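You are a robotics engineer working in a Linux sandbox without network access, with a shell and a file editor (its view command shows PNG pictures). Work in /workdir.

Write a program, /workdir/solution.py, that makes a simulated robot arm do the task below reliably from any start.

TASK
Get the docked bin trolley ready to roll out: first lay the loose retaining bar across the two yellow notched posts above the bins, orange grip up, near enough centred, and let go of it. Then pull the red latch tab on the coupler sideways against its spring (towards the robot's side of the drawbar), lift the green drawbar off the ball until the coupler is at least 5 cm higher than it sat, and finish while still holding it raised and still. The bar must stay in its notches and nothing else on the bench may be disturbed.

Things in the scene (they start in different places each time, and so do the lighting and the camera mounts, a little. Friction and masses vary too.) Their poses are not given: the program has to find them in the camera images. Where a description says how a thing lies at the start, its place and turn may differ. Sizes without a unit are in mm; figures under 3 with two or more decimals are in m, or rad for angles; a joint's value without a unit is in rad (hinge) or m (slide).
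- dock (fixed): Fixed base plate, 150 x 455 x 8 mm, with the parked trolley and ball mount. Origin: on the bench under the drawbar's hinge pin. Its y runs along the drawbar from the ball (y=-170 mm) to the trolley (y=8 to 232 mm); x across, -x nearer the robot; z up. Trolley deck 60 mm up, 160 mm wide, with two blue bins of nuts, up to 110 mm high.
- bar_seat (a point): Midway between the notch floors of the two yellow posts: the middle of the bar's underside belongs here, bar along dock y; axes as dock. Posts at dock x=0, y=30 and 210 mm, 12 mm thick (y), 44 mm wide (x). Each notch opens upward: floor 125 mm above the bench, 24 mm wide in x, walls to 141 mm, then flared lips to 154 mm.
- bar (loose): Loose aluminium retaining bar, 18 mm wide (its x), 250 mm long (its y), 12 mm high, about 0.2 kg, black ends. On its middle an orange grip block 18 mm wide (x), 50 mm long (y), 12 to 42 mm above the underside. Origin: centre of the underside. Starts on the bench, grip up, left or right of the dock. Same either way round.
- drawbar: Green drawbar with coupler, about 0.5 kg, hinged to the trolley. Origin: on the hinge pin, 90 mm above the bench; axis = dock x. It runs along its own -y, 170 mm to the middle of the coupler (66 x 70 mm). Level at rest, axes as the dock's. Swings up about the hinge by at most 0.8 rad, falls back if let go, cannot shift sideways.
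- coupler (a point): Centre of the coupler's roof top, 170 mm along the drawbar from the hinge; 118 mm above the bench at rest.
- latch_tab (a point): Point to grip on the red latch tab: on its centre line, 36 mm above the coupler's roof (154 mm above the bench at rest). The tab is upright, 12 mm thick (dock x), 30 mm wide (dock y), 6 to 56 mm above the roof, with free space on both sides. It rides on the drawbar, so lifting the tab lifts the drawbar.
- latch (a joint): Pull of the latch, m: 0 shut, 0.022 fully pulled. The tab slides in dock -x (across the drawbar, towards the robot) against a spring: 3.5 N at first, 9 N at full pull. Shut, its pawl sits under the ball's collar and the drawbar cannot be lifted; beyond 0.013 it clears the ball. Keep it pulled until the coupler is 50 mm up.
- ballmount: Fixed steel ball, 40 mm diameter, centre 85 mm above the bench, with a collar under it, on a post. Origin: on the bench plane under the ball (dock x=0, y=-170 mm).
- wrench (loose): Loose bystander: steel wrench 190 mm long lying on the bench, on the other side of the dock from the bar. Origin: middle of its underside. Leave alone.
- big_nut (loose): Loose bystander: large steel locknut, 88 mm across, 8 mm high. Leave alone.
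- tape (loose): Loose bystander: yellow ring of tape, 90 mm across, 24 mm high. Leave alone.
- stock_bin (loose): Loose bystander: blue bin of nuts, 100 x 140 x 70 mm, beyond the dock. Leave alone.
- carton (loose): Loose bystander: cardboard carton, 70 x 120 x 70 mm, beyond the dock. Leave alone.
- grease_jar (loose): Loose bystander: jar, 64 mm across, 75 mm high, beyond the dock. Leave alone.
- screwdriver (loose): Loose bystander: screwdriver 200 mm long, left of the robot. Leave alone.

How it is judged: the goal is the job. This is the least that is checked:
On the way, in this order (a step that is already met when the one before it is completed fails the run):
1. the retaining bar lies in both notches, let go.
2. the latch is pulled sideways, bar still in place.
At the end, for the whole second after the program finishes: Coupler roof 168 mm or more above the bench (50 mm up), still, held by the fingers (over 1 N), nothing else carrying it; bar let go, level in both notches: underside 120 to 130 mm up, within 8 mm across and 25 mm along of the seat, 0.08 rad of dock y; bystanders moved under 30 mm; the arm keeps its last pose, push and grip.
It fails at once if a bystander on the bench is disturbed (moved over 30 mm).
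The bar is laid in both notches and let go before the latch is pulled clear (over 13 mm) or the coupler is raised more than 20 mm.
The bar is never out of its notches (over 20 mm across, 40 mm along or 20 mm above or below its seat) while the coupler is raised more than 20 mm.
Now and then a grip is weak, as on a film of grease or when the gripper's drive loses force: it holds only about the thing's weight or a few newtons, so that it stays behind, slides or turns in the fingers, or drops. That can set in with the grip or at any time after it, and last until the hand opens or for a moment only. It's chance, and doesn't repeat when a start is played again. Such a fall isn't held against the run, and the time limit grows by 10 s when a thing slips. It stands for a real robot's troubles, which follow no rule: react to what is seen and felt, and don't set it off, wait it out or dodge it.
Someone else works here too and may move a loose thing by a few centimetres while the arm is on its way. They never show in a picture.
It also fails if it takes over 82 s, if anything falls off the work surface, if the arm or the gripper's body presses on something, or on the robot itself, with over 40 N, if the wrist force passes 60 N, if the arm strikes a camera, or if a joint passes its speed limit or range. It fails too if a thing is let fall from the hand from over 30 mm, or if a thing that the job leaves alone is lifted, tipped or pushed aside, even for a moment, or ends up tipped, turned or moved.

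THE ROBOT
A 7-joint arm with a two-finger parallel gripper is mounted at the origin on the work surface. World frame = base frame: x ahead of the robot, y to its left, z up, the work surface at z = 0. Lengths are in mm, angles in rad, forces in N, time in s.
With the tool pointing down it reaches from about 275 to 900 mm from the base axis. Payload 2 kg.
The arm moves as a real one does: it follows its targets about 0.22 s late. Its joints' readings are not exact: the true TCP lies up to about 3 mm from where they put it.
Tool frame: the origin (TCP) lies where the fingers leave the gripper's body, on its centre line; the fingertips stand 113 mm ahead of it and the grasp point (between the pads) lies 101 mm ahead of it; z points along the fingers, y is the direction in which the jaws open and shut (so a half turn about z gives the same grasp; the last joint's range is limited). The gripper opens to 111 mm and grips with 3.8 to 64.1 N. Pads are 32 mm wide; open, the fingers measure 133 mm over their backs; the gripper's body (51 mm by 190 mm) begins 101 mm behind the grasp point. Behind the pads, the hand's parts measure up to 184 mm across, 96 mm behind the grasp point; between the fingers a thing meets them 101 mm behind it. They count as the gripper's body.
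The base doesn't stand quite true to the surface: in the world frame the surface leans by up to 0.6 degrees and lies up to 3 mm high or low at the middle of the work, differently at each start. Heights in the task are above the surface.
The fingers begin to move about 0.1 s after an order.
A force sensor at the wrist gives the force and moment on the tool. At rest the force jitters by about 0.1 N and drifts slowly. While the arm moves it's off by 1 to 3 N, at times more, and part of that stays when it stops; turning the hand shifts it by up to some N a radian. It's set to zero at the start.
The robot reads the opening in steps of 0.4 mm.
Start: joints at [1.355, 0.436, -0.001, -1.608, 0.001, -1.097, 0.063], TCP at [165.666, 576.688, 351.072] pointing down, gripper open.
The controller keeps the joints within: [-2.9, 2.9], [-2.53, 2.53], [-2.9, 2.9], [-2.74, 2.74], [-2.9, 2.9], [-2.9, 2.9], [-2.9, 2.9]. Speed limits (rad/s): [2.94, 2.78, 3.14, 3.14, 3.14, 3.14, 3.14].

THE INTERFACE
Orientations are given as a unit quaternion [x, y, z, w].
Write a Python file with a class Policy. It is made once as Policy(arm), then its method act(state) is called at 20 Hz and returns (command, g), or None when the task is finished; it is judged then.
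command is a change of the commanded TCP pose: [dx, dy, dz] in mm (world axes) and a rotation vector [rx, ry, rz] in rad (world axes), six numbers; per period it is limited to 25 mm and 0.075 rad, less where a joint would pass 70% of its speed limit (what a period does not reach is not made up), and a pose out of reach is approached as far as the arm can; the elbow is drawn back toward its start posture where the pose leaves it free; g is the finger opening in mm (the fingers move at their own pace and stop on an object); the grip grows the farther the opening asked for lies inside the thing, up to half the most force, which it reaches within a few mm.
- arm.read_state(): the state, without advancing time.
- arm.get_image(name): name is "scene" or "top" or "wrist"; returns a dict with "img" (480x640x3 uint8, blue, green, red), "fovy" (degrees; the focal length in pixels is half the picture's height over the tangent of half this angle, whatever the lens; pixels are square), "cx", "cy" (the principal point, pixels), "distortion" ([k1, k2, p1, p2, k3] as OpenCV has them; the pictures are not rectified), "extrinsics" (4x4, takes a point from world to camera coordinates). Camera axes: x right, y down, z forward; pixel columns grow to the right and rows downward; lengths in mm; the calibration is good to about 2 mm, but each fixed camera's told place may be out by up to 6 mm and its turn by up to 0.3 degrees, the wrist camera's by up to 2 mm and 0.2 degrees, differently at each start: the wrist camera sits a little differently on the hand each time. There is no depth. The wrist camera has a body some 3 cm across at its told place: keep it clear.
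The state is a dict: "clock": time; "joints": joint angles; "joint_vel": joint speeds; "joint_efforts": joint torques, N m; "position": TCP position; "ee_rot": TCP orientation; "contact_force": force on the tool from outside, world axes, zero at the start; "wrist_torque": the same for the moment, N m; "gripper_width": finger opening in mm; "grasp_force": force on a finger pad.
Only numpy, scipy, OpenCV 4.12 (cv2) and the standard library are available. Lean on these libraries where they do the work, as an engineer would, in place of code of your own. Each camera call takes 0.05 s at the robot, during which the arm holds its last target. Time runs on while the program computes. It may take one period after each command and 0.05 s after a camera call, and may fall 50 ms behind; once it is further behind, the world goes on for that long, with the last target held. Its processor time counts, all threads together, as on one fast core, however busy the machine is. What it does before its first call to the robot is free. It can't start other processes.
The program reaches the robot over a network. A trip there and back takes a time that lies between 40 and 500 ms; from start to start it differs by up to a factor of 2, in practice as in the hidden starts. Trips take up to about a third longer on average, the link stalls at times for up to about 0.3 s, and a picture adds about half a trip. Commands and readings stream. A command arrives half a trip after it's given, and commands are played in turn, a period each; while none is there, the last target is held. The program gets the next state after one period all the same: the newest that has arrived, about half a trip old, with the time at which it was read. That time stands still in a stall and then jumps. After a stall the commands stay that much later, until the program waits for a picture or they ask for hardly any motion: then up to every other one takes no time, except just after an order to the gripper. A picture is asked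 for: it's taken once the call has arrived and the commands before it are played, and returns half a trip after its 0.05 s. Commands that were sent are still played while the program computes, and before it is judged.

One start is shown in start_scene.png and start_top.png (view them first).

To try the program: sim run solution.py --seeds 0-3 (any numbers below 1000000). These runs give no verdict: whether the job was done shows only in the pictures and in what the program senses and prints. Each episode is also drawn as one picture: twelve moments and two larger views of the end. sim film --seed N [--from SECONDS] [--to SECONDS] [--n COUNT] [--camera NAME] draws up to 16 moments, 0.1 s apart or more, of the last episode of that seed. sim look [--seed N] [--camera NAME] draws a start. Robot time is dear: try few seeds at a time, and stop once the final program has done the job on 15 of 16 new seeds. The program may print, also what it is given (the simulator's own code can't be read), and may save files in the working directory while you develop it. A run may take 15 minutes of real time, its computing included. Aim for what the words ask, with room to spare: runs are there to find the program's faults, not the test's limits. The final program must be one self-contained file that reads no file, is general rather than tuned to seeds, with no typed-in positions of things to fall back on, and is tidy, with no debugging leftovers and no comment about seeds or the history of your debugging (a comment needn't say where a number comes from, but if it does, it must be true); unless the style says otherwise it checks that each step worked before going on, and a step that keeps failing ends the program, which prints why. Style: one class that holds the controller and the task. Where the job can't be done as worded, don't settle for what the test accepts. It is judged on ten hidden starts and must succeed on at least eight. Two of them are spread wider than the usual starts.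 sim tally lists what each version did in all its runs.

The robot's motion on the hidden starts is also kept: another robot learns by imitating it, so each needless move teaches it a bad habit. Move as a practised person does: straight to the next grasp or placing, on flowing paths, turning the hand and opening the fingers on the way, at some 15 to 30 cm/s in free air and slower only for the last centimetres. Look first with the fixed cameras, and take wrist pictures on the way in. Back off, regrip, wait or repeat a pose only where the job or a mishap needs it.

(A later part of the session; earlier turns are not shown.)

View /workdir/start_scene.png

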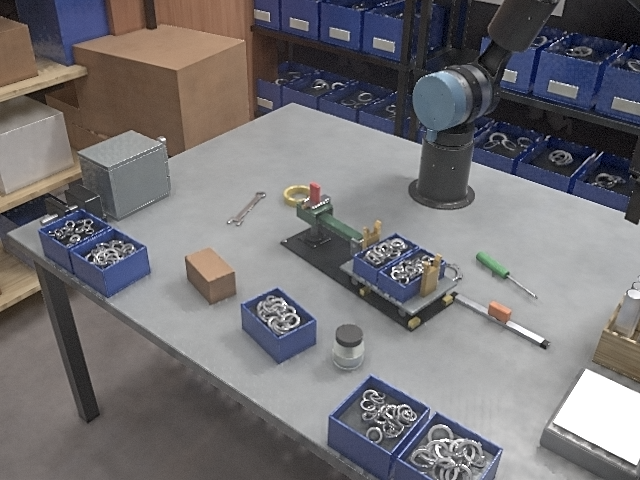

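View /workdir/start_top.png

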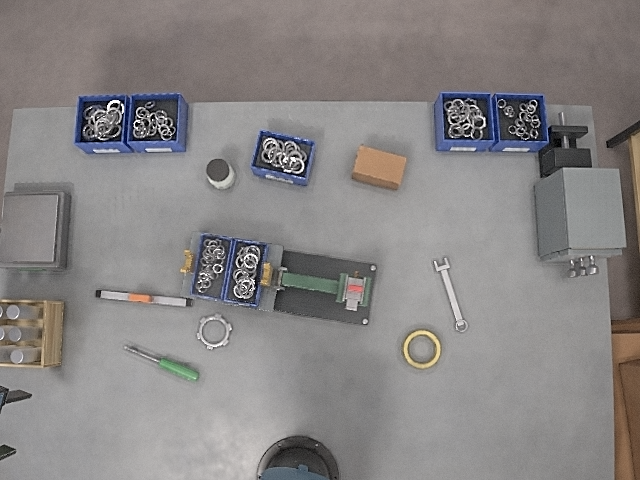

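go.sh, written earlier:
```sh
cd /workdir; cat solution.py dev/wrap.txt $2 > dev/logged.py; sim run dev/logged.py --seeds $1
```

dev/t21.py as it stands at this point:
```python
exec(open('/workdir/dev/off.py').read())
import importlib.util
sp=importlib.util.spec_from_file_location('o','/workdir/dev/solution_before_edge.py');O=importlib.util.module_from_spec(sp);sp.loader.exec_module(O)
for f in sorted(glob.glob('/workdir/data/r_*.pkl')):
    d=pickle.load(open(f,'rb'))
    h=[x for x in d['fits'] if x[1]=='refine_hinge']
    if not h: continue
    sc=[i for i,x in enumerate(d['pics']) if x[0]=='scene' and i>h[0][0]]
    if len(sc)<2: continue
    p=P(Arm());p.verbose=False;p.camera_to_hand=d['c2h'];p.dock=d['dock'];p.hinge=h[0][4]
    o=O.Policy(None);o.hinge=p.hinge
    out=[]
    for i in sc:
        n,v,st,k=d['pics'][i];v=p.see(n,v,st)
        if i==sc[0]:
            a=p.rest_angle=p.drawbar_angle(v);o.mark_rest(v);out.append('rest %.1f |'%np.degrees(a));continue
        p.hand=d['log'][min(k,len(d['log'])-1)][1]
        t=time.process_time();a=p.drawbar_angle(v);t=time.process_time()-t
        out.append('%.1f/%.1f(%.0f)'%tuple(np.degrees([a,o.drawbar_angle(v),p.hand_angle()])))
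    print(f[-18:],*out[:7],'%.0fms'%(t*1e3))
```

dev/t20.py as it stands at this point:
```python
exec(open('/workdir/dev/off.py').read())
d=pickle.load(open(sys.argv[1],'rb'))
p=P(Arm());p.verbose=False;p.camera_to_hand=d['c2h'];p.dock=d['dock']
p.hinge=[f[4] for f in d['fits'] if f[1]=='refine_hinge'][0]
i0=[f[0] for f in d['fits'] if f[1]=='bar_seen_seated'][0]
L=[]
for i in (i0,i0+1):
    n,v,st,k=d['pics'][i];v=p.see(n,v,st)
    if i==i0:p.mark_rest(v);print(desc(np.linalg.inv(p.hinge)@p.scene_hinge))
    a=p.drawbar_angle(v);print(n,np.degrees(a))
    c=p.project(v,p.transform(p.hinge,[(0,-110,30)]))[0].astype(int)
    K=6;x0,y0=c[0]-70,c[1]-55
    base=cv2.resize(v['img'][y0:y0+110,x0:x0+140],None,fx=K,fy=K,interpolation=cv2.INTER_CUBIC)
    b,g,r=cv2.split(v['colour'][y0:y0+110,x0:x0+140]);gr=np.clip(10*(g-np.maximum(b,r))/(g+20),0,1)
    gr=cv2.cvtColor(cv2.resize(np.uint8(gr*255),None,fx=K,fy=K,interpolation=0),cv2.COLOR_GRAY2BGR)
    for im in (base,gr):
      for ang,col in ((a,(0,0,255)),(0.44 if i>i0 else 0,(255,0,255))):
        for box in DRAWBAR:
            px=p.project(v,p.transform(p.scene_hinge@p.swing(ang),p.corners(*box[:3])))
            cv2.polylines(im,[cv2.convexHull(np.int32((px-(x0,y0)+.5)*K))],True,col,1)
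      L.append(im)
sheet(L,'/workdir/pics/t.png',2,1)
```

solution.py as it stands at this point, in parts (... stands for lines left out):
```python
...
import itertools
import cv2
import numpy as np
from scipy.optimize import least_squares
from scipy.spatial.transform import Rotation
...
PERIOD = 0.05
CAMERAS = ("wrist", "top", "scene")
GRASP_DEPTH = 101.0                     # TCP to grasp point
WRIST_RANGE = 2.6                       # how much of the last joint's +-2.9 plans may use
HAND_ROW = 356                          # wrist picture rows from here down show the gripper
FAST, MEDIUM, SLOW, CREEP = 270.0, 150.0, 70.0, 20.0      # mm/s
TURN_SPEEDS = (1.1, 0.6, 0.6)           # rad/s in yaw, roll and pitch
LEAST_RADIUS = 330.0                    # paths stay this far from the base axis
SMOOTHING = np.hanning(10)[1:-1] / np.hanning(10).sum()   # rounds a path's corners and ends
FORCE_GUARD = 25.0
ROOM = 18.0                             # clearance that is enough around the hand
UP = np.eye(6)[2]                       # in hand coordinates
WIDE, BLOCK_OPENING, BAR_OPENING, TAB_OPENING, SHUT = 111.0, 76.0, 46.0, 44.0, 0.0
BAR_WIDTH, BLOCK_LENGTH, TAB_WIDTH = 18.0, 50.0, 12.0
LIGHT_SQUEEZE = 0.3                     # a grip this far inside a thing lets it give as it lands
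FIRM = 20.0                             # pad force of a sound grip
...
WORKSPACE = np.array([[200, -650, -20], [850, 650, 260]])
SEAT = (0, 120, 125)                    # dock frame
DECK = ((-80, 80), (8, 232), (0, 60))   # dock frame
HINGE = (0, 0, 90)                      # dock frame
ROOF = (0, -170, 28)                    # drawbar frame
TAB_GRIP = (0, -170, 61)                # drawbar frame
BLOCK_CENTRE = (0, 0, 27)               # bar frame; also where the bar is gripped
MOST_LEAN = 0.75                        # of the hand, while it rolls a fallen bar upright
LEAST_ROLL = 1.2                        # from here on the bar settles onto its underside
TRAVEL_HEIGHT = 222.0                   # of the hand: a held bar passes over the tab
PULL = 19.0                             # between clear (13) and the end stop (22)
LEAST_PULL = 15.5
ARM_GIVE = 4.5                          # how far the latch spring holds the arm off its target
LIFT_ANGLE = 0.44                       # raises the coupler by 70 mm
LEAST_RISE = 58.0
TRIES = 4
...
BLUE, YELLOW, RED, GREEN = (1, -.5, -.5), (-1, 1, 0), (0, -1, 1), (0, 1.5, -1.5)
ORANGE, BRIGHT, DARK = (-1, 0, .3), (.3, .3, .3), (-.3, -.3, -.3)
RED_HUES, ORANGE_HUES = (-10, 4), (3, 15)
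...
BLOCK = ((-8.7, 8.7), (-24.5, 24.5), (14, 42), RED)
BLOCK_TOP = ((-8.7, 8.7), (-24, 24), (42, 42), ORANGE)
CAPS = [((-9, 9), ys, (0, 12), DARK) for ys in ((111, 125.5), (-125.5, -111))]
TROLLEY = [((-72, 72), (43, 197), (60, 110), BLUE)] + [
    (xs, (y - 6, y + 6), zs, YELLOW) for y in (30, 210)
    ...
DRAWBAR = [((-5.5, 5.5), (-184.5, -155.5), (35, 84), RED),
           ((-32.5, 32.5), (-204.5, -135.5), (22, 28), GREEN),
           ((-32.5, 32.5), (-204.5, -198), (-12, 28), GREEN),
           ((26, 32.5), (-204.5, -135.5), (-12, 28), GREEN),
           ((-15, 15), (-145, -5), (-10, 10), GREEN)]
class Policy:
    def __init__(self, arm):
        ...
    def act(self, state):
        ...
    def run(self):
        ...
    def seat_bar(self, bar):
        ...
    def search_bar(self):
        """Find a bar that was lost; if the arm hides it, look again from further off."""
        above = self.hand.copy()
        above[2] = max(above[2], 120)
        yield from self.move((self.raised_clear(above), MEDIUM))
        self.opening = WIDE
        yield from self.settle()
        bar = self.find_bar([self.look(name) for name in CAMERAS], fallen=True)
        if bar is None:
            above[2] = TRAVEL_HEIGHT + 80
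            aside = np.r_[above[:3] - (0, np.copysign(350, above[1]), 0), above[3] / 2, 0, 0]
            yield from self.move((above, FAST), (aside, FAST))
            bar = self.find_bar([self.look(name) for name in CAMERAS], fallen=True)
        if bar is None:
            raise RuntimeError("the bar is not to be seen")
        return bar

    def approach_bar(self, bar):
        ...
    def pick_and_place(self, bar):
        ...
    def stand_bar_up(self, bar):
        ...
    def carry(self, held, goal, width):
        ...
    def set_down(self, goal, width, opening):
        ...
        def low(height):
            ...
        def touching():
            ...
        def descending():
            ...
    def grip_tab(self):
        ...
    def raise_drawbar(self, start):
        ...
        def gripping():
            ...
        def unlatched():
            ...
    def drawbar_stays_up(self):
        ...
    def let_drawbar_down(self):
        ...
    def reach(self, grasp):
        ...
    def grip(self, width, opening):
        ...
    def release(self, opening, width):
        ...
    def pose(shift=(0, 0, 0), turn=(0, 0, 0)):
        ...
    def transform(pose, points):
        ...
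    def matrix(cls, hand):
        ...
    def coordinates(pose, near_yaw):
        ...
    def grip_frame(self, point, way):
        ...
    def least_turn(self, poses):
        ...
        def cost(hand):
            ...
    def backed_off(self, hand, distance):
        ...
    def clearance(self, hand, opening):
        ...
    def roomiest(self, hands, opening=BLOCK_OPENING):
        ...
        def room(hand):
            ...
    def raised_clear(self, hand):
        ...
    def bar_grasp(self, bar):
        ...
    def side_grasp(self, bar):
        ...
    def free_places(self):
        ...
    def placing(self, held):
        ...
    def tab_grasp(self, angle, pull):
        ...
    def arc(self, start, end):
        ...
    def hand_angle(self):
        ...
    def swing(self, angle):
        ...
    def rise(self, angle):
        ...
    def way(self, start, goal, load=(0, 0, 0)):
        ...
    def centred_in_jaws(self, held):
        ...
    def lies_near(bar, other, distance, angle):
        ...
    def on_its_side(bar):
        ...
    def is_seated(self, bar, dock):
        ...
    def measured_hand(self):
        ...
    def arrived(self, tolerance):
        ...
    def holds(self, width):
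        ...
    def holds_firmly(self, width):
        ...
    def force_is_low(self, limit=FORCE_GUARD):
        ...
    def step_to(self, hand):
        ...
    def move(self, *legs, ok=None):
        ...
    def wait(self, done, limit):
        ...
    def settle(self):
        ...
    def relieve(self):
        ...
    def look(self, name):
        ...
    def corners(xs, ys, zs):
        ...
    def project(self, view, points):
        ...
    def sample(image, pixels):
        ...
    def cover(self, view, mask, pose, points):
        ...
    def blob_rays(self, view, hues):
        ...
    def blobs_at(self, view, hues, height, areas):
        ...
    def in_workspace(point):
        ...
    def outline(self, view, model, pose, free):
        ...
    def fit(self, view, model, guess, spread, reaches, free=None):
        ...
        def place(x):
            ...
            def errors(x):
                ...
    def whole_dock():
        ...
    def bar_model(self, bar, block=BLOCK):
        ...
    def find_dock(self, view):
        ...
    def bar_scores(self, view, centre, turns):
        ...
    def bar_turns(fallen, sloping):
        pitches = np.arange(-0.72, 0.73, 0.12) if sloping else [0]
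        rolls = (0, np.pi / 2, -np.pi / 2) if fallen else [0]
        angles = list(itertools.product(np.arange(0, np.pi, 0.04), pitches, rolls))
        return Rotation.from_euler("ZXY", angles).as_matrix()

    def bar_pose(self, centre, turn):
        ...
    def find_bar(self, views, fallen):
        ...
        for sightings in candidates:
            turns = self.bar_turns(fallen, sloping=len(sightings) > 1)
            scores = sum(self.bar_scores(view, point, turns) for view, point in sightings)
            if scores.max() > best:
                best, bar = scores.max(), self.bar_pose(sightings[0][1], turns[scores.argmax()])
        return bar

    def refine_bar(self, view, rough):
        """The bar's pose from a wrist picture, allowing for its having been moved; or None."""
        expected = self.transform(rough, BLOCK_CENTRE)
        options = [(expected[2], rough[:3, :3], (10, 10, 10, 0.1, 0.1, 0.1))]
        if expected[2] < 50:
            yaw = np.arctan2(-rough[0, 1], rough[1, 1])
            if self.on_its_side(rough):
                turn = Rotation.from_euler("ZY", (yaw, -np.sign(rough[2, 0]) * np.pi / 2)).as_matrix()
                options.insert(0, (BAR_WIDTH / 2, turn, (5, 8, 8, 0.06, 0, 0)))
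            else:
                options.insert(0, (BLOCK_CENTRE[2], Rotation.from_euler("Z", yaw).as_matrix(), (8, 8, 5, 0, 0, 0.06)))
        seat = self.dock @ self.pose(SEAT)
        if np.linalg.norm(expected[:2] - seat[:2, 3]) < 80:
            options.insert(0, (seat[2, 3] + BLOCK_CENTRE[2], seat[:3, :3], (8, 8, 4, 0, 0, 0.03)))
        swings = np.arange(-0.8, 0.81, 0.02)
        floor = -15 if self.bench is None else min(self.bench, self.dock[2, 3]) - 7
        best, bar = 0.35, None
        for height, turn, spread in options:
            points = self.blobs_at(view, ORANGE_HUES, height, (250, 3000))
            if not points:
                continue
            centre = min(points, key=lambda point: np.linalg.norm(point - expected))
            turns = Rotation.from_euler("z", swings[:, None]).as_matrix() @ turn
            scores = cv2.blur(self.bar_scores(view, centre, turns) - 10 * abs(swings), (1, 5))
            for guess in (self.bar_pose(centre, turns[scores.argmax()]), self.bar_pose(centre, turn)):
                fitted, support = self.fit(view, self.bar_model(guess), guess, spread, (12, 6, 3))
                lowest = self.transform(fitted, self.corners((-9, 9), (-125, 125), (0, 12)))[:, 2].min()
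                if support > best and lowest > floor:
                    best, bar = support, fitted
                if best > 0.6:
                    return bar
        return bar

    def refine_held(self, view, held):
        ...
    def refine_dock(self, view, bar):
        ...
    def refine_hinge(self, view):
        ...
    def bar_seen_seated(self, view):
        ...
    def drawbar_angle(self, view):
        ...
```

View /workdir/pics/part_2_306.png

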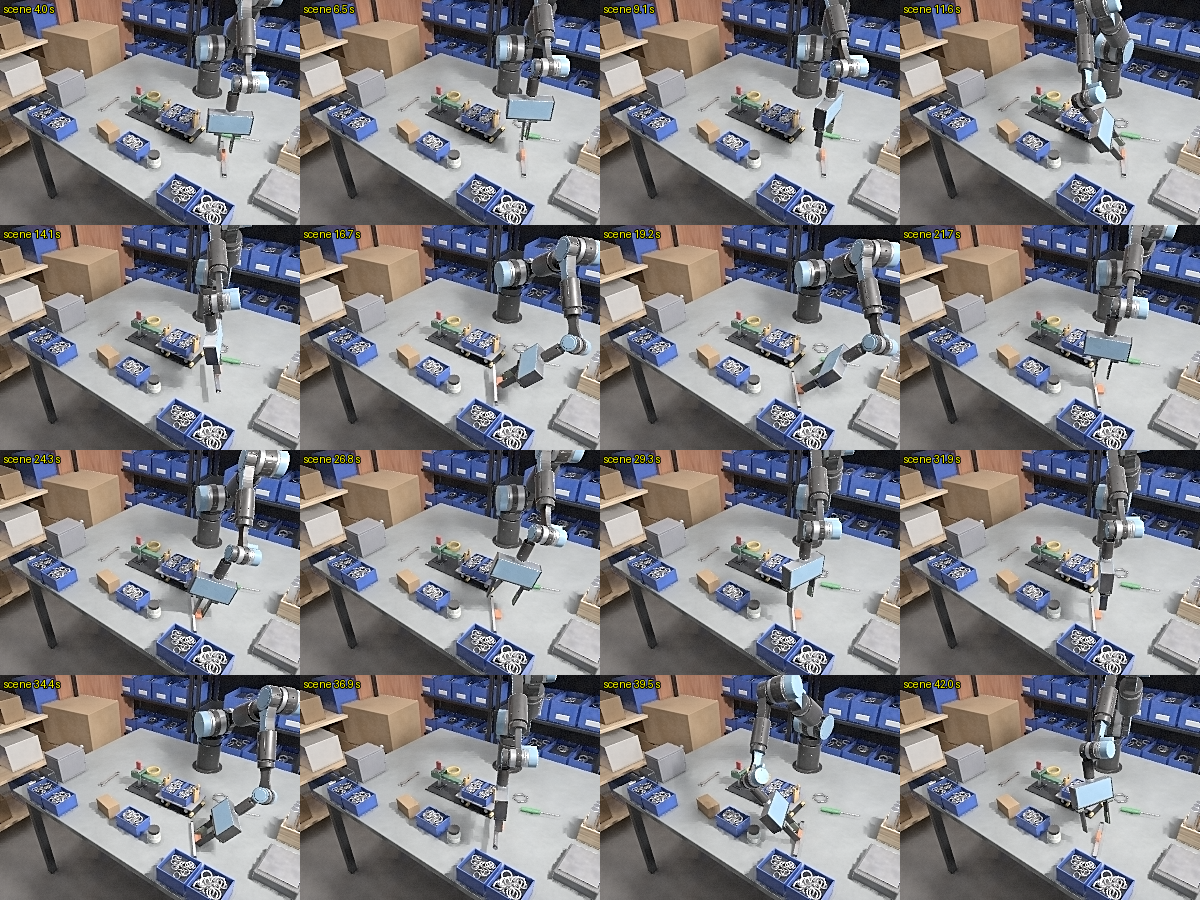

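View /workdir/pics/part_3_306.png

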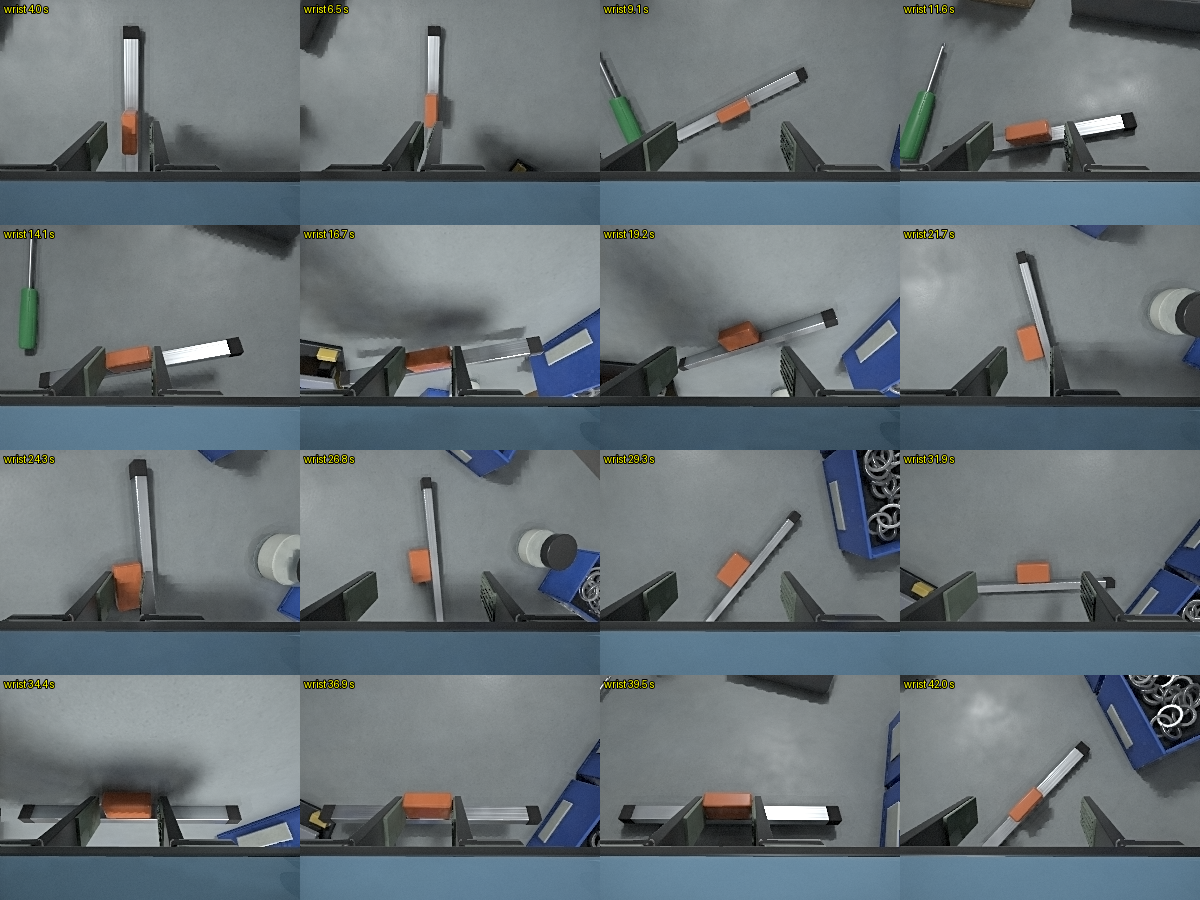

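```bash
cd /workdir && cat > dev/stay.txt <<'E'
_L=Policy
class Policy(_L):
    left=None
    def act(s,st):
        c=super().act(st)
        if c is None: return c
        if s.log[-1][3]=='carry/move' and s.left is None: s.left=12;print('STAYS BEHIND')
        if s.left:
            s.left-=1;return c[0],18.6
        return c
E
bash dev/go.sh 306 dev/stay.txt
```

```text
seed 306: ran (23.23 s, 0.2 s of it while the program computed)
  peaks (forces smoothed over 0.04 s; joint_speed as a share of its limit): {'wrist_N': 16.26, 'joint_speed': 0.45}; upsets: ['bar was moved 31 mm at 1.9 s']
  printed:
      0.6 #0 find_dock        [461.7 -28.3   0.    1.5   0.    0. ] d [ 1.4 -0.   0.  -0.2  0.   0. ] sup 0.84
      3.1 #1 refine_bar       [532.  381.    1.7 120.    0.    0. ] d [-0.1 -2.5  1.7 -1.5  0.   0. ] sup 0.87
       reach [532.  381.   28.7] [30.  0.  0.] clear 80
    STAYS BEHIND
    The bar slipped out of the fingers.
      8.6 #5 refine_bar       [533.6 379.6   2.  120.    0.    0. ] d [-0.9 -2.5  2.  -1.5  0.   0. ] sup 0.88
       reach [533.6 379.6  29. ] [30.  0.  0.] clear 78
     13.1 #6 refine_held      [463.4  99.2 186.1 179.2   0.    0.2] d [-1.1  0.   0.  -0.   0.  -0. ] sup 0.83
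     13.1 #6 refine_dock      [464.2 -31.6  -0.7   1.1   0.    0. ] d [ 2.4 -3.3 -0.7 -0.4  0.   0. ] sup 0.91
     14.7 release F [ 0.   1.4 -3.3] grip 11.3 lag [-0.   0.   2.4]
     17.2 #7 refine_hinge     [463.1 -33.3  89.6   1.1   0.    0. ] d [-1.1 -1.7  0.3 -0.   0.   0. ] sup 0.75
       reach [ 465.3 -203.3  150.6] [91.1  0.  -0. ] clear 21
       angle 0.4
     18.8 #8 bar_seen_seated  [464.3 -36.7   2.8   1.1   0.    0. ] d [-0.  -5.1  3.5  0.   0.   0. ] sup 0.58
     18.8 #8 bar_seen_seated  [462.   83.5 126.4   1.1   1.1  -0. ] d [ 0.   0.2 -1.4 -0.   1.1  0. ] sup 0.63
     21.4 up F [  8.8 -12.    4.3] pull 18.6
       angle 24.6
    end 21.4 /workdir/data/r_1799219327_845.pkl
seed 306 drawn, picture: /workdir/pics/film_52_306.png
1 run
```

```bash
cd /workdir && cat > dev/t24.py <<'E'
exec(open('/workdir/dev/off.py').read())
L=[];C=[]
for f in sorted(glob.glob('/workdir/data/r_*.pkl')):
    d=pickle.load(open(f,'rb'))
    if 'fits' not in d or 'c2h' not in d: continue
    p=P(Arm());p.verbose=False;p.camera_to_hand=d['c2h'];p.dock=d['dock']
    last={}
    for x in d['fits']:
        if x[1]=='refine_bar' and (x[0] not in last or x[5]>last[x[0]][5]): last[x[0]]=x
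    todo=[]
    for i,x in last.items():
        todo.append((i,x[4]))
        if i>=3 and d['pics'][i-1][0]=='scene' and d['pics'][i-3][0]=='wrist': todo.append((i-3,x[4]))
    for i,T in todo:
        v=p.see(*d['pics'][i][:3]);e=p.transform(T,BLOCK_CENTRE)
        if e[2]>50: continue
        yaw=np.arctan2(-T[0,1],T[1,1]);sw=np.arange(-.8,.81,.02);out=[]
        for roll in (0,np.pi/2,-np.pi/2):
            turn=Rotation.from_euler('ZY',(yaw,roll)).as_matrix()
            h,spread=(9,(5,8,8,.06,0,0)) if roll else (27,(8,8,5,0,0,.06))
            pts=p.blobs_at(v,ORANGE_HUES,h,(250,3000))
            if not pts: out.append(0);continue
            c=min(pts,key=lambda q:np.linalg.norm(q-e))
            turns=Rotation.from_euler('z',sw[:,None]).as_matrix()@turn
            sc=cv2.blur(p.bar_scores(v,c,turns)-10*abs(sw),(1,5))
            out.append(max(p.fit(v,p.bar_model(g),g,spread,(12,6,3))[1] for g in (p.bar_pose(c,turns[sc.argmax()]),p.bar_pose(c,turn))))
        if max(out)==0: continue
        im=cv2.resize(v['img'][:360],None,fx=.4,fy=.4,interpolation=cv2.INTER_AREA)
        cv2.putText(im,'%d %.2f %.2f %.2f'%(len(L),*out),(2,14),0,.5,(0,0,255),1);L.append(im);C.append((f,i,T))
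        print(len(L)-1,f[-12:],i,'side' if p.on_its_side(T) else 'up  ',np.array(out))
pickle.dump(C,open('/workdir/data/cases.p','wb'))
sheet(L,'/workdir/pics/t.png',7,1)
E
python3 dev/t24.py
```

View /workdir/pics/t.png

```text
0 6907_953.pkl 1 up   [0.88 0.27 0.36]
1 7089_728.pkl 1 up   [0.99 0.33 0.3 ]
2 7310_953.pkl 1 up   [0.87 0.27 0.36]
3 7312_462.pkl 1 up   [0.92 0.33 0.32]
4 7314_708.pkl 1 up   [0.89 0.38 0.31]
5 7338_728.pkl 1 up   [0.99 0.33 0.3 ]
6 7338_728.pkl 5 up   [0.81 0.35 0.28]
7 7338_728.pkl 2 up   [0.86 0.27 0.31]
8 7420_752.pkl 1 up   [0.92 0.35 0.31]
9 7420_752.pkl 5 side [0.18 0.36 0.83]
10 17421_14.pkl 1 up   [0.93 0.37 0.3 ]
11 17421_14.pkl 5 side [0.33 0.74 0.43]
12 17421_14.pkl 2 side [0.3  0.55 0.24]
13 7444_224.pkl 1 up   [0.98 0.32 0.35]
14 7444_224.pkl 5 up   [0.26 0.9  0.46]
15 7444_224.pkl 9 up   [0.16 0.24 0.73]
16 7444_224.pkl 6 up   [0.13 0.24 0.17]
17 7444_224.pkl 13 up   [0.24 0.85 0.34]
18 7444_224.pkl 10 up   [0.23 0.72 0.27]
19 7444_224.pkl 17 up   [0.08 0.09 0.12]
20 7444_224.pkl 14 up   [0.12 0.19 0.15]
21 7444_224.pkl 21 up   [0.23 0.96 0.36]
22 7444_224.pkl 18 up   [0.27 0.96 0.26]
23 7450_248.pkl 1 up   [0.92 0.3  0.29]
24 7450_248.pkl 5 up   [0.19 0.2  0.78]
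25 7450_248.pkl 2 up   [0.22 0.18 0.82]
26 7450_248.pkl 9 up   [0.25 0.45 0.85]
27 7450_248.pkl 6 up   [0.21 0.27 0.99]
28 17701_14.pkl 1 up   [0.93 0.37 0.3 ]
29 7701_248.pkl 1 up   [0.92 0.3  0.29]
30 7703_224.pkl 1 up   [0.98 0.29 0.37]
31 7705_752.pkl 1 up   [0.93 0.38 0.33]
32 7777_224.pkl 1 up   [0.98 0.29 0.37]
33 7777_224.pkl 5 side [0.29 0.79 0.43]
34 7777_224.pkl 6 up   [0.92 0.34 0.33]
35 7781_752.pkl 1 up   [0.93 0.38 0.33]
36 7781_752.pkl 5 side [0.21 0.4  0.79]
37 7781_752.pkl 6 up   [0.92 0.39 0.33]
38 7803_248.pkl 1 up   [0.92 0.3  0.29]
39 7803_248.pkl 5 side [0.23 0.25 0.14]
40 7803_248.pkl 2 side [0.51 0.19 0.78]
41 7803_248.pkl 9 side [0.21 0.26 0.16]
42 7803_248.pkl 6 side [0.26 0.28 0.8 ]
43 7803_248.pkl 13 side [0.23 0.49 0.83]
44 7803_248.pkl 10 side [0.24 0.43 0.82]
45 7803_248.pkl 14 side [0.21 0.21 0.14]
46 7803_248.pkl 18 up   [0.26 0.37 0.84]
47 7803_248.pkl 15 up   [0.22 0.29 0.71]
48 7803_248.pkl 22 side [0.25 0.48 0.94]
49 7803_248.pkl 19 side [0.26 0.49 0.84]
50 7803_248.pkl 23 up   [0.97 0.34 0.32]
51 7954_401.pkl 1 up   [0.88 0.37 0.27]
52 17958_14.pkl 1 up   [0.84 0.29 0.27]
53 7969_352.pkl 1 up   [0.99 0.32 0.38]
54 7969_352.pkl 5 side [0.39 0.84 0.35]
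55 7969_352.pkl 6 up   [0.91 0.33 0.35]
56 7982_347.pkl 1 up   [0.91 0.4  0.4 ]
57 7982_347.pkl 5 side [0.19 0.4  0.99]
58 7982_347.pkl 2 side [0.48 0.33 0.83]
59 7982_347.pkl 6 up   [0.9  0.34 0.39]
60 8111_342.pkl 1 up   [0.94 0.37 0.26]
61 8114_342.pkl 1 up   [0.96 0.33 0.28]
62 8121_410.pkl 1 up   [0.91 0.42 0.33]
63 8402_279.pkl 1 up   [0.94 0.34 0.4 ]
64 8402_834.pkl 1 up   [0.96 0.32 0.31]
65 8425_362.pkl 1 up   [0.78 0.36 0.3 ]
66 8425_362.pkl 5 up   [0.87 0.44 0.3 ]
67 8425_362.pkl 2 up   [0.81 0.25 0.38]
68 218428_1.pkl 1 up   [0.92 0.34 0.4 ]
69 8432_506.pkl 1 up   [0.94 0.33 0.33]
70 8448_536.pkl 1 up   [0.84 0.31 0.3 ]
71 8449_800.pkl 1 up   [0.98 0.36 0.41]
72 8721_761.pkl 1 up   [0.93 0.27 0.42]
73 8746_861.pkl 1 up   [0.88 0.26 0.31]
74 18776_13.pkl 1 up   [0.92 0.34 0.31]
75 8883_410.pkl 1 up   [0.9  0.38 0.3 ]
76 18963_14.pkl 1 up   [0.92 0.39 0.31]
77 18963_14.pkl 5 side [0.23 0.4  0.99]
78 18963_14.pkl 2 side [0.6  0.29 0.79]
79 18963_14.pkl 6 up   [0.87 0.38 0.3 ]
80 9327_845.pkl 1 up   [0.87 0.41 0.35]
81 9327_845.pkl 5 up   [0.89 0.21 0.3 ]
82 9327_845.pkl 2 up   [0.76 0.23 0.26]
```

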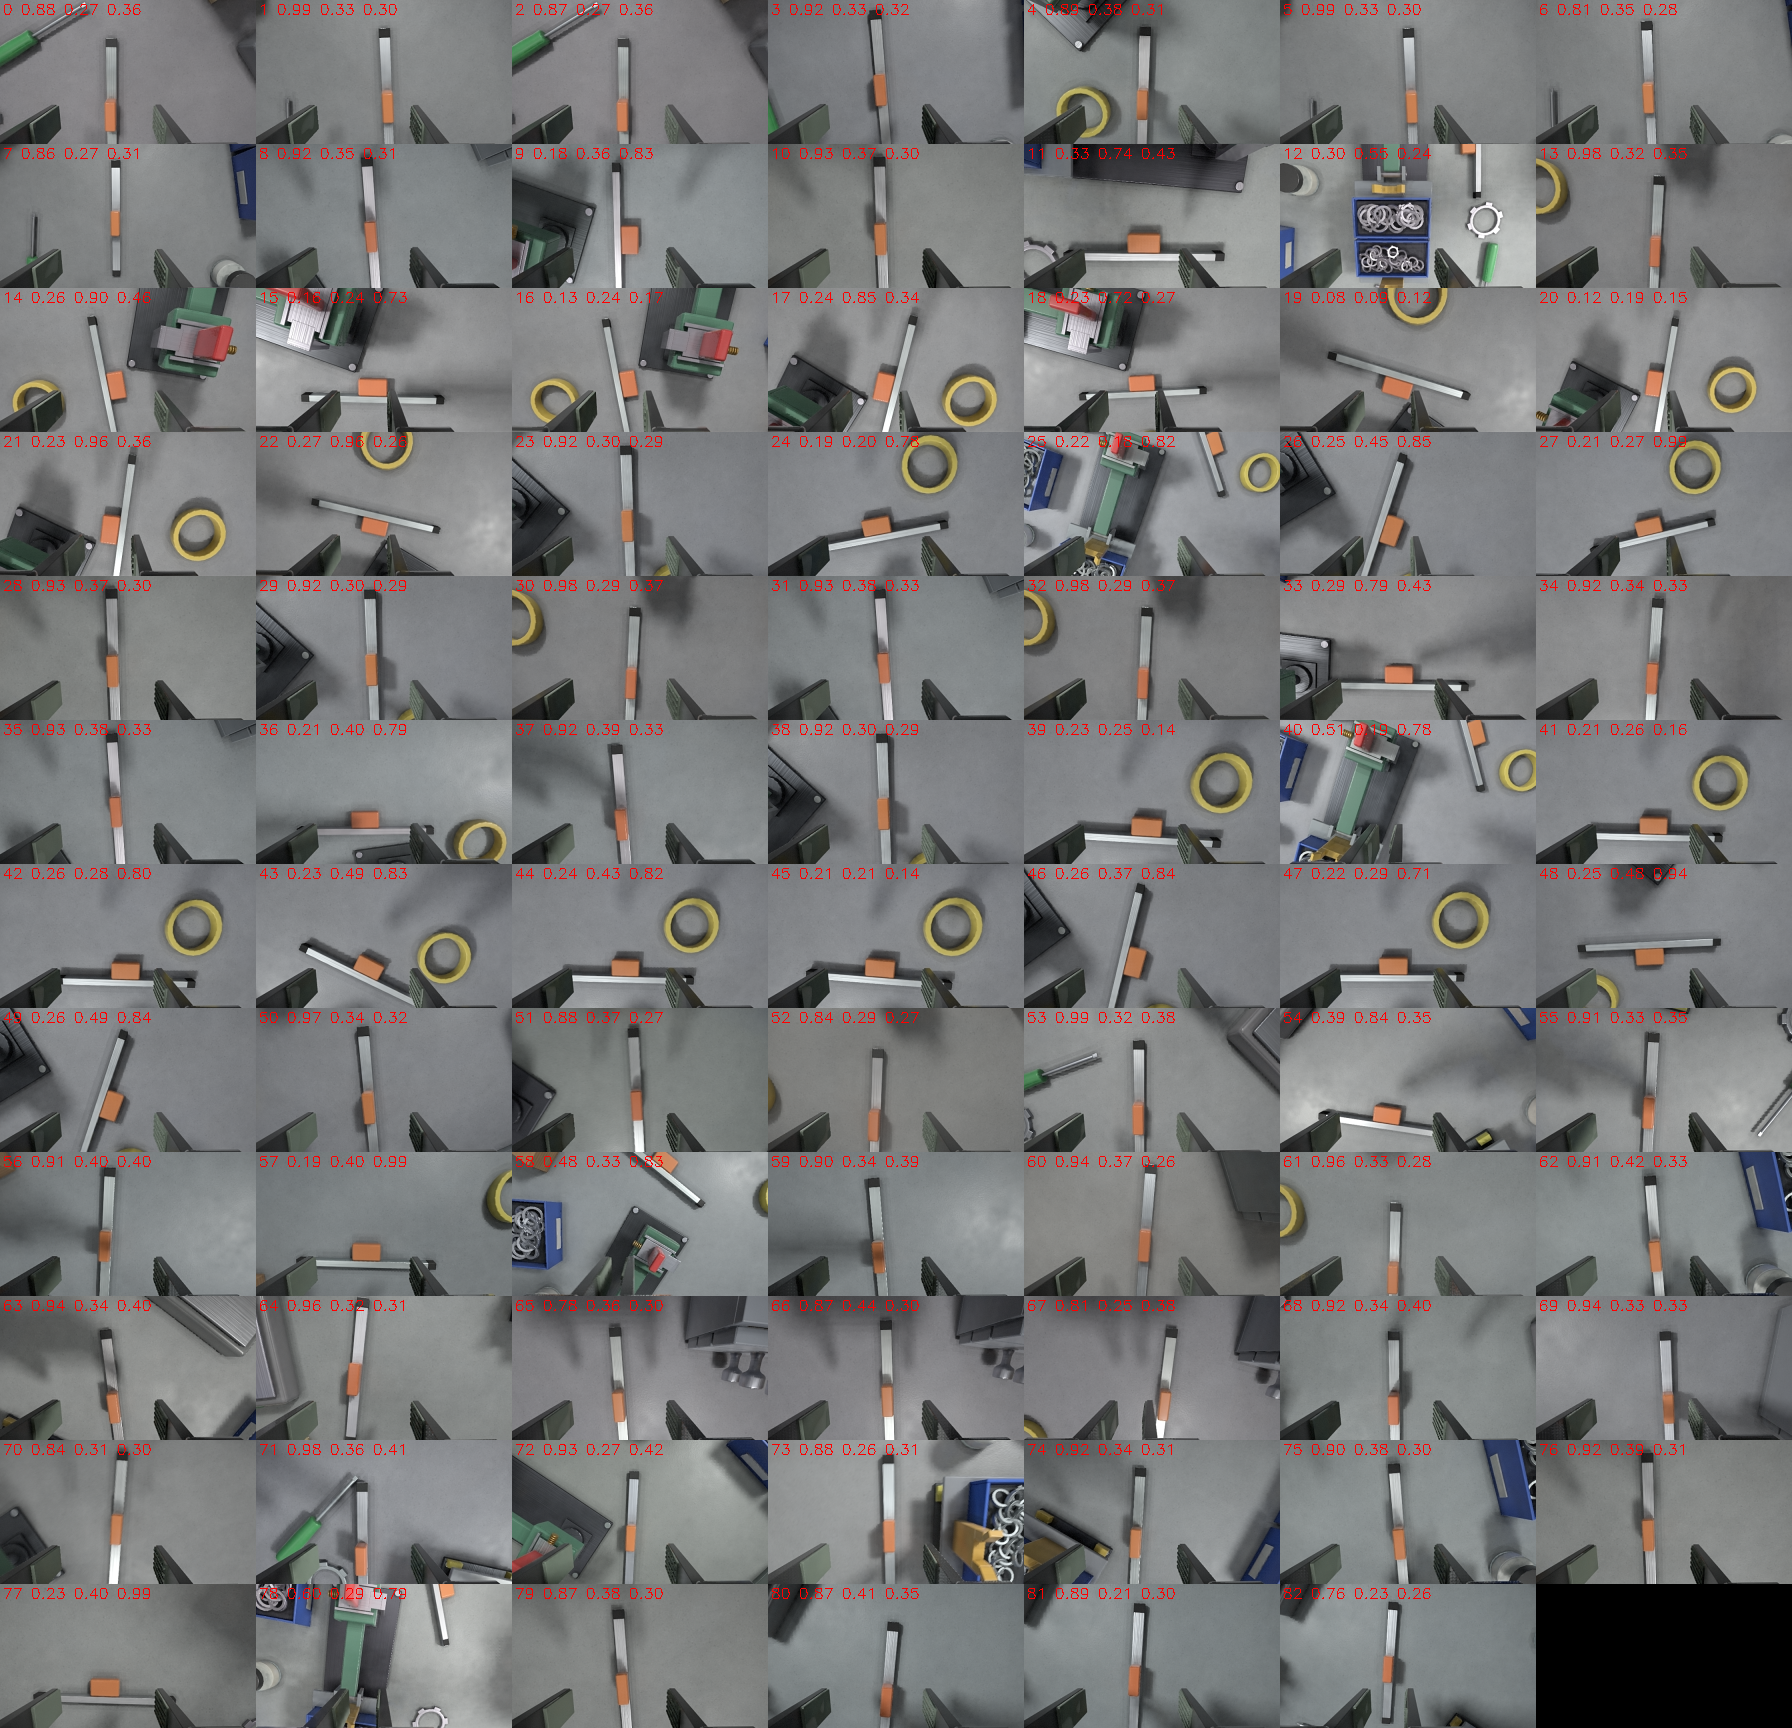

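```bash
cd /workdir && python3 - <<'E'
s=open('solution.py').read()
i=s.index('        options = [(expected[2], rough[:3, :3]');j=s.index('        seat = self.dock @ self.pose(SEAT)\n        if np.linalg.norm(expected')
s=s[:i]+'''        yaw, pitch = np.arctan2(-rough[0, 1], rough[1, 1]), np.arcsin(rough[2, 1])
        rolls = sorted(ROLLS, key=lambda roll: abs(np.sin(roll) + rough[2, 0]))

        # Ways it may lie, as (height of the block, turn, spread): seated, flat on the bench, propped up.
        options = [(expected[2], (yaw, pitch, roll), (10, 10, 10, 0.1, 0.1, 0.1)) for roll in rolls]
        if expected[2] < 50:
            options[:0] = [(BAR_WIDTH / 2, (yaw, 0, roll), (5, 8, 8, 0.06, 0, 0)) if roll else
                           (BLOCK_CENTRE[2], (yaw, 0, 0), (8, 8, 5, 0, 0, 0.06)) for roll in rolls]
'''+s[j:]
for a,b in [
('''            options.insert(0, (seat[2, 3] + BLOCK_CENTRE[2], seat[:3, :3], (8, 8, 4, 0, 0, 0.03)))
''','''            angles = Rotation.from_matrix(seat[:3, :3]).as_euler("ZXY")
            options.insert(0, (seat[2, 3] + BLOCK_CENTRE[2], angles, (8, 8, 4, 0, 0, 0.03)))
'''),
('''        best, bar = 0.35, None
        for height, turn, spread in options:
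''','''        best, bar = 0.5, None
        for height, angles, spread in options:
'''),
('''            turns = Rotation.from_euler("z", swings''','''            turn = Rotation.from_euler("ZXY", angles).as_matrix()
            turns = Rotation.from_euler("z", swings'''),
('if best > 0.6:','if best > 0.7:'),
('''        rolls = (0, np.pi / 2, -np.pi / 2) if fallen else [0]
        angles = list(itertools.product(np.arange(0, np.pi, 0.04), pitches, rolls))
''','''        angles = list(itertools.product(np.arange(0, np.pi, 0.04), pitches, ROLLS if fallen else [0]))
'''),
('''MOST_LEAN =''','''ROLLS = (0, np.pi / 2, -np.pi / 2)      # how the bar can lie: upright or on either side
MOST_LEAN ='''),
('''        bar = self.find_bar([self.look(name) for name in CAMERAS], fallen=True)
        if bar is None:
            above[2]''','''        bar = self.spot_bar()
        if bar is None:
            above[2]'''),
('''            bar = self.find_bar([self.look(name) for name in CAMERAS], fallen=True)
''','''            bar = self.spot_bar()
'''),
('''    def refine_bar(self''','''    def spot_bar(self):
        """Look for a lost bar with all cameras; the wrist's tells best which way up it lies."""
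        views = {name: self.look(name) for name in CAMERAS}
        rough = self.find_bar(list(views.values()), fallen=True)
        seen = None if rough is None else self.refine_bar(views["wrist"], rough)
        return rough if seen is None else seen

    def refine_bar(self'''),
]:
    assert s.count(a)==1,a; s=s.replace(a,b)
open('solution.py','w').write(s)
E
sed -n '/def spot_bar/,/def refine_held/p' solution.py
cat > dev/t25.py <<'E'
exec(open('/workdir/dev/off.py').read())
att=lambda T:None if T is None else int(np.round(T[2,0]*np.sign(T[1,1]+.3*T[0,1])))
bad=0;n=0;ts=[]
for f,i,T in pickle.load(open('/workdir/data/cases.p','rb')):
    d=pickle.load(open(f,'rb'));p=P(Arm());p.verbose=False;p.camera_to_hand=d['c2h'];p.dock=d['dock']
    v=p.see(*d['pics'][i][:3]);c=p.transform(T,BLOCK_CENTRE);yaw=np.arctan2(-T[0,1],T[1,1]);R=[]
    for roll in ROLLS:
        t=time.process_time();R.append(p.refine_bar(v,p.bar_pose(c,Rotation.from_euler('ZY',(yaw+.15,roll)).as_matrix())));ts.append(time.process_time()-t)
    n+=1
    if any(r is None for r in R) or max(abs(r-R[0])[:3,3].max() for r in R)>3 or max(abs(r-R[0])[:3,2].max() for r in R)>.2: print(n-1,f[-12:],i,[None if r is None else desc(r).round() for r in R])
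print(n,np.percentile(ts,[10,50,90,100]))
# pictures of a bar off the bench, and the searches
for f in sorted(glob.glob('/workdir/data/r_*.pkl')):
    d=pickle.load(open(f,'rb'))
    if 'c2h' not in d or 'fits' not in d: continue
    p=P(Arm());p.verbose=False;p.camera_to_hand=d['c2h'];p.dock=d['dock']
    N=[x[0] for x in d['pics']]
    for i in range(len(N)-2):
        if N[i:i+3]==['wrist','top','scene']:
            V=[p.see(*d['pics'][k][:3]) for k in range(i,i+3)];r=p.find_bar(V,True);s=None if r is None else p.refine_bar(V[0],r)
            s2=p.refine_bar(p.see(*d['pics'][i+3][:3]),r if s is None else s) if r is not None and N[i+3:i+4]==['wrist'] else None
            print(f[-12:],i,*[None if x is None else desc(x).round() for x in (r,s,s2)])
E
python3 dev/t25.py
```

```text
    def spot_bar(self):
        """Look for a lost bar with all cameras; the wrist's tells best which way up it lies."""
        views = {name: self.look(name) for name in CAMERAS}
        rough = self.find_bar(list(views.values()), fallen=True)
        seen = None if rough is None else self.refine_bar(views["wrist"], rough)
        return rough if seen is None else seen

    def refine_bar(self, view, rough):
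        """The bar's pose from a wrist picture, allowing for its having been moved; or None."""
        expected = self.transform(rough, BLOCK_CENTRE)
        yaw, pitch = np.arctan2(-rough[0, 1], rough[1, 1]), np.arcsin(rough[2, 1])
        rolls = sorted(ROLLS, key=lambda roll: abs(np.sin(roll) + rough[2, 0]))

        # Ways it may lie, as (height of the block, turn, spread): seated, flat on the bench, propped up.
        options = [(expected[2], (yaw, pitch, roll), (10, 10, 10, 0.1, 0.1, 0.1)) for roll in rolls]
        if expected[2] < 50:
            options[:0] = [(BAR_WIDTH / 2, (yaw, 0, roll), (5, 8, 8, 0.06, 0, 0)) if roll else
                           (BLOCK_CENTRE[2], (yaw, 0, 0), (8, 8, 5, 0, 0, 0.06)) for roll in rolls]
        seat = self.dock @ self.pose(SEAT)
        if np.linalg.norm(expected[:2] - seat[:2, 3]) < 80:
            angles = Rotation.from_matrix(seat[:3, :3]).as_euler("ZXY")
            options.insert(0, (seat[2, 3] + BLOCK_CENTRE[2], angles, (8, 8, 4, 0, 0, 0.03)))
        swings = np.arange(-0.8, 0.81, 0.02)
        floor = -15 if self.bench is None else min(self.bench, self.dock[2, 3]) - 7
        best, bar = 0.5, None
        for height, angles, spread in options:
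            points = self.blobs_at(view, ORANGE_HUES, height, (250, 3000))
            if not points:
                continue
            centre = min(points, key=lambda point: np.linalg.norm(point - expected))
            turn = Rotation.from_euler("ZXY", angles).as_matrix()
            turns = Rotation.from_euler("z", swings[:, None]).as_matrix() @ turn
            scores = cv2.blur(self.bar_scores(view, centre, turns) - 10 * abs(swings), (1, 5))
            for guess in (self.bar_pose(centre, turns[scores.argmax()]), self.bar_pose(centre, turn)):
                fitted, support = self.fit(view, self.bar_model(guess), guess, spread, (12, 6, 3))
                lowest = self.transform(fitted, self.corners((-9, 9), (-125, 125), (0, 12)))[:, 2].min()
                if support > best and lowest > floor:
                    best, bar = support, fitted
                if best > 0.7:
                    return bar
        return bar

    def refine_held(self, view, held):
19 7444_224.pkl 17 [None, None, None]
20 7444_224.pkl 14 [None, None, None]
24 7450_248.pkl 5 [None, None, None]
25 7450_248.pkl 2 [None, None, None]
39 7803_248.pkl 5 [None, None, None]
41 7803_248.pkl 9 [None, None, None]
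45 7803_248.pkl 14 [None, None, None]
83 [0.02 0.07 0.26 0.41]
7338_728.pkl 2 [547. 353.  -1. 163.   0.   0.] [548. 354.  -1. 165.   0.   0.] [547. 354.  -3. 165.   0.   0.]
7420_752.pkl 2 [ 469. -310.   18.  110.    0.  -90.] None [ 475. -312.    7.  108.    0.  -90.]
17421_14.pkl 2 [396.  31. -10.  14.   7.  90.] [404.  21.   9.  13.   0.  91.] [407.  23.  11.  14.   0.  90.]
7444_224.pkl 2 [ 433. -191.   27.   16.    0.   90.] None [ 437. -195.    2.   16.    0.   90.]
7444_224.pkl 6 [ 438. -190.   27.   16.    0.   90.] [ 437. -195.    2.   16.    0.   90.] [ 438. -196.    3.   16.    0.   90.]
7444_224.pkl 10 [ 443. -197.   27.   16.    0.   90.] [ 438. -197.    3.   16.    0.   90.] [ 436. -197.    3.   16.    0.   90.]
7444_224.pkl 14 [ 437. -201.   27.   14.    0.   90.] [ 436. -197.    3.   16.    0.   90.] [ 435. -196.    3.   16.    0.   90.]
7444_224.pkl 18 [ 431. -196.   27.   14.    0.   90.] [ 435. -196.    3.   16.    0.   90.] [ 436. -197.    2.   16.    0.   90.]
7450_248.pkl 2 [ 430. -277.    9.   53.    0.  -90.] [ 432. -275.    5.   53.    0.  -90.] [ 432. -274.    5.   53.    0.  -90.]
7450_248.pkl 6 [ 428. -276.   27.   50.    0.  -90.] [ 432. -273.    4.   53.    0.  -90.] [ 431. -273.    4.   52.    0.  -90.]
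7450_248.pkl 10 [ 429. -273.   -4.   50.    7.  -90.] [ 431. -274.    4.   52.    0.  -90.] [ 432. -274.    5.   52.    0.  -90.]
7450_248.pkl 14 [ 429. -276.    1.   53.    0.  -90.] [ 431. -275.    5.   52.    0.  -90.] [ 431. -275.    5.   52.   -0.  -90.]
7450_248.pkl 18 [ 435. -274.   27.   50.    0.  -90.] [ 431. -275.    5.   52.    0.  -90.] None
7450_248.pkl 21 [ 428. -271.   27.   53.    0.  -90.] None [ 431. -275.    5.   52.    0.  -90.]
7777_224.pkl 2 [ 545. -281.   10.    2.    0.   90.] None [ 548. -286.    2.    3.    0.   90.]
7781_752.pkl 2 [ 481. -295.   19.   80.    0.  -90.] None [ 487. -296.    7.   81.    0.  -90.]
7803_248.pkl 2 [ 429. -287.    9.   53.   -7.  -90.] [ 431. -285.    5.   51.    0.  -90.] [ 431. -283.    5.   51.    0.  -90.]
7803_248.pkl 6 [ 431. -283.    3.   53.    0.  -90.] [ 431. -284.    6.   51.    0.  -90.] [ 431. -284.    5.   51.    0.  -90.]
7803_248.pkl 10 [ 422. -298.  -34.  140.  -14.    0.] None None
7803_248.pkl 15 [ 426. -287.   27.   53.    0.  -90.] [ 431. -284.    5.   51.    0.  -90.] [ 431. -284.    4.   51.    0.  -90.]
7803_248.pkl 19 [ 434. -287.   27.   53.    0.  -90.] [ 430. -284.    4.   51.    0.  -90.] [ 431. -285.    5.   51.    0.  -90.]
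7969_352.pkl 2 [534. 369.  27.  44.   0.  90.] None [512. 360.   8.  36.   0.  90.]
7982_347.pkl 2 [ 559. -204.    8.   73.   -7.  -90.] [ 560. -203.    6.   73.    0.  -90.] [ 561. -201.    5.   73.    0.  -90.]
8121_410.pkl 3 [649.  62. 119. 170.  -7.   0.] [651.  62. 124.  -9.   0.   0.] [651.  61. 125.  -9.   0.   0.]
8121_410.pkl 7 [648.  62. 121. 167.   0.   0.] [651.  61. 125.  -9.   0.   0.] [651.  62. 124.  -9.   0.   0.]
8418_923.pkl 2 [431. 324. -28. 112. -21.  -0.] [430. 320.  -7. 114.   0.   0.] [430. 320.  -6. 114.   0.   0.]
8418_923.pkl 6 [428. 321. -37. 105. -14.   0.] [430. 320.  -6. 114.   0.   0.] [430. 320.  -6. 114.   0.   0.]
8418_923.pkl 10 [445. 298.  27. 124.   7.  90.] [430. 320.  -6. 114.   0.   0.] [432. 315.  -2. 113.   0.   0.]
8418_923.pkl 13 [418. 327. -43. 112.   0.   0.] [432. 315.  -2. 113.   0.   0.] [430. 320.  -6. 114.   0.   0.]
8418_923.pkl 17 [424. 321. -10. 112. -21.  -0.] [430. 320.  -6. 114.   0.   0.] [430. 320.  -6. 114.   0.   0.]
8418_923.pkl 21 [445. 298.  27. 124.   7.  90.] [430. 320.  -6. 114.   0.   0.] [432. 321.  -6. 114.   0.   0.]
8418_923.pkl 25 [431. 320.  -1. 117.   0.   0.] [432. 320.  -6. 114.   0.   0.] [432. 320.  -6. 114.   0.   0.]
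8418_923.pkl 29 [432. 320.  -2. 110.   0.   0.] [432. 320.  -6. 114.   0.   0.] [430. 320.  -7. 114.   0.   0.]
8425_362.pkl 2 [ 424. -513.    4.   94.    0.    0.] [ 420. -516.   -1.   98.    0.    0.] [ 420. -514.   -1.   98.    0.    0.]
18963_14.pkl 2 [ 474. -113.    4.   32.   -7.  -90.] [ 484. -119.   10.   32.    0.  -90.] [ 486. -116.    7.   32.   -0.  -90.]
9327_845.pkl 2 [533. 379.   8. 124.   0.   0.] [534. 379.   2. 120.   0.   0.] [534. 380.   2. 120.   0.   0.]
```

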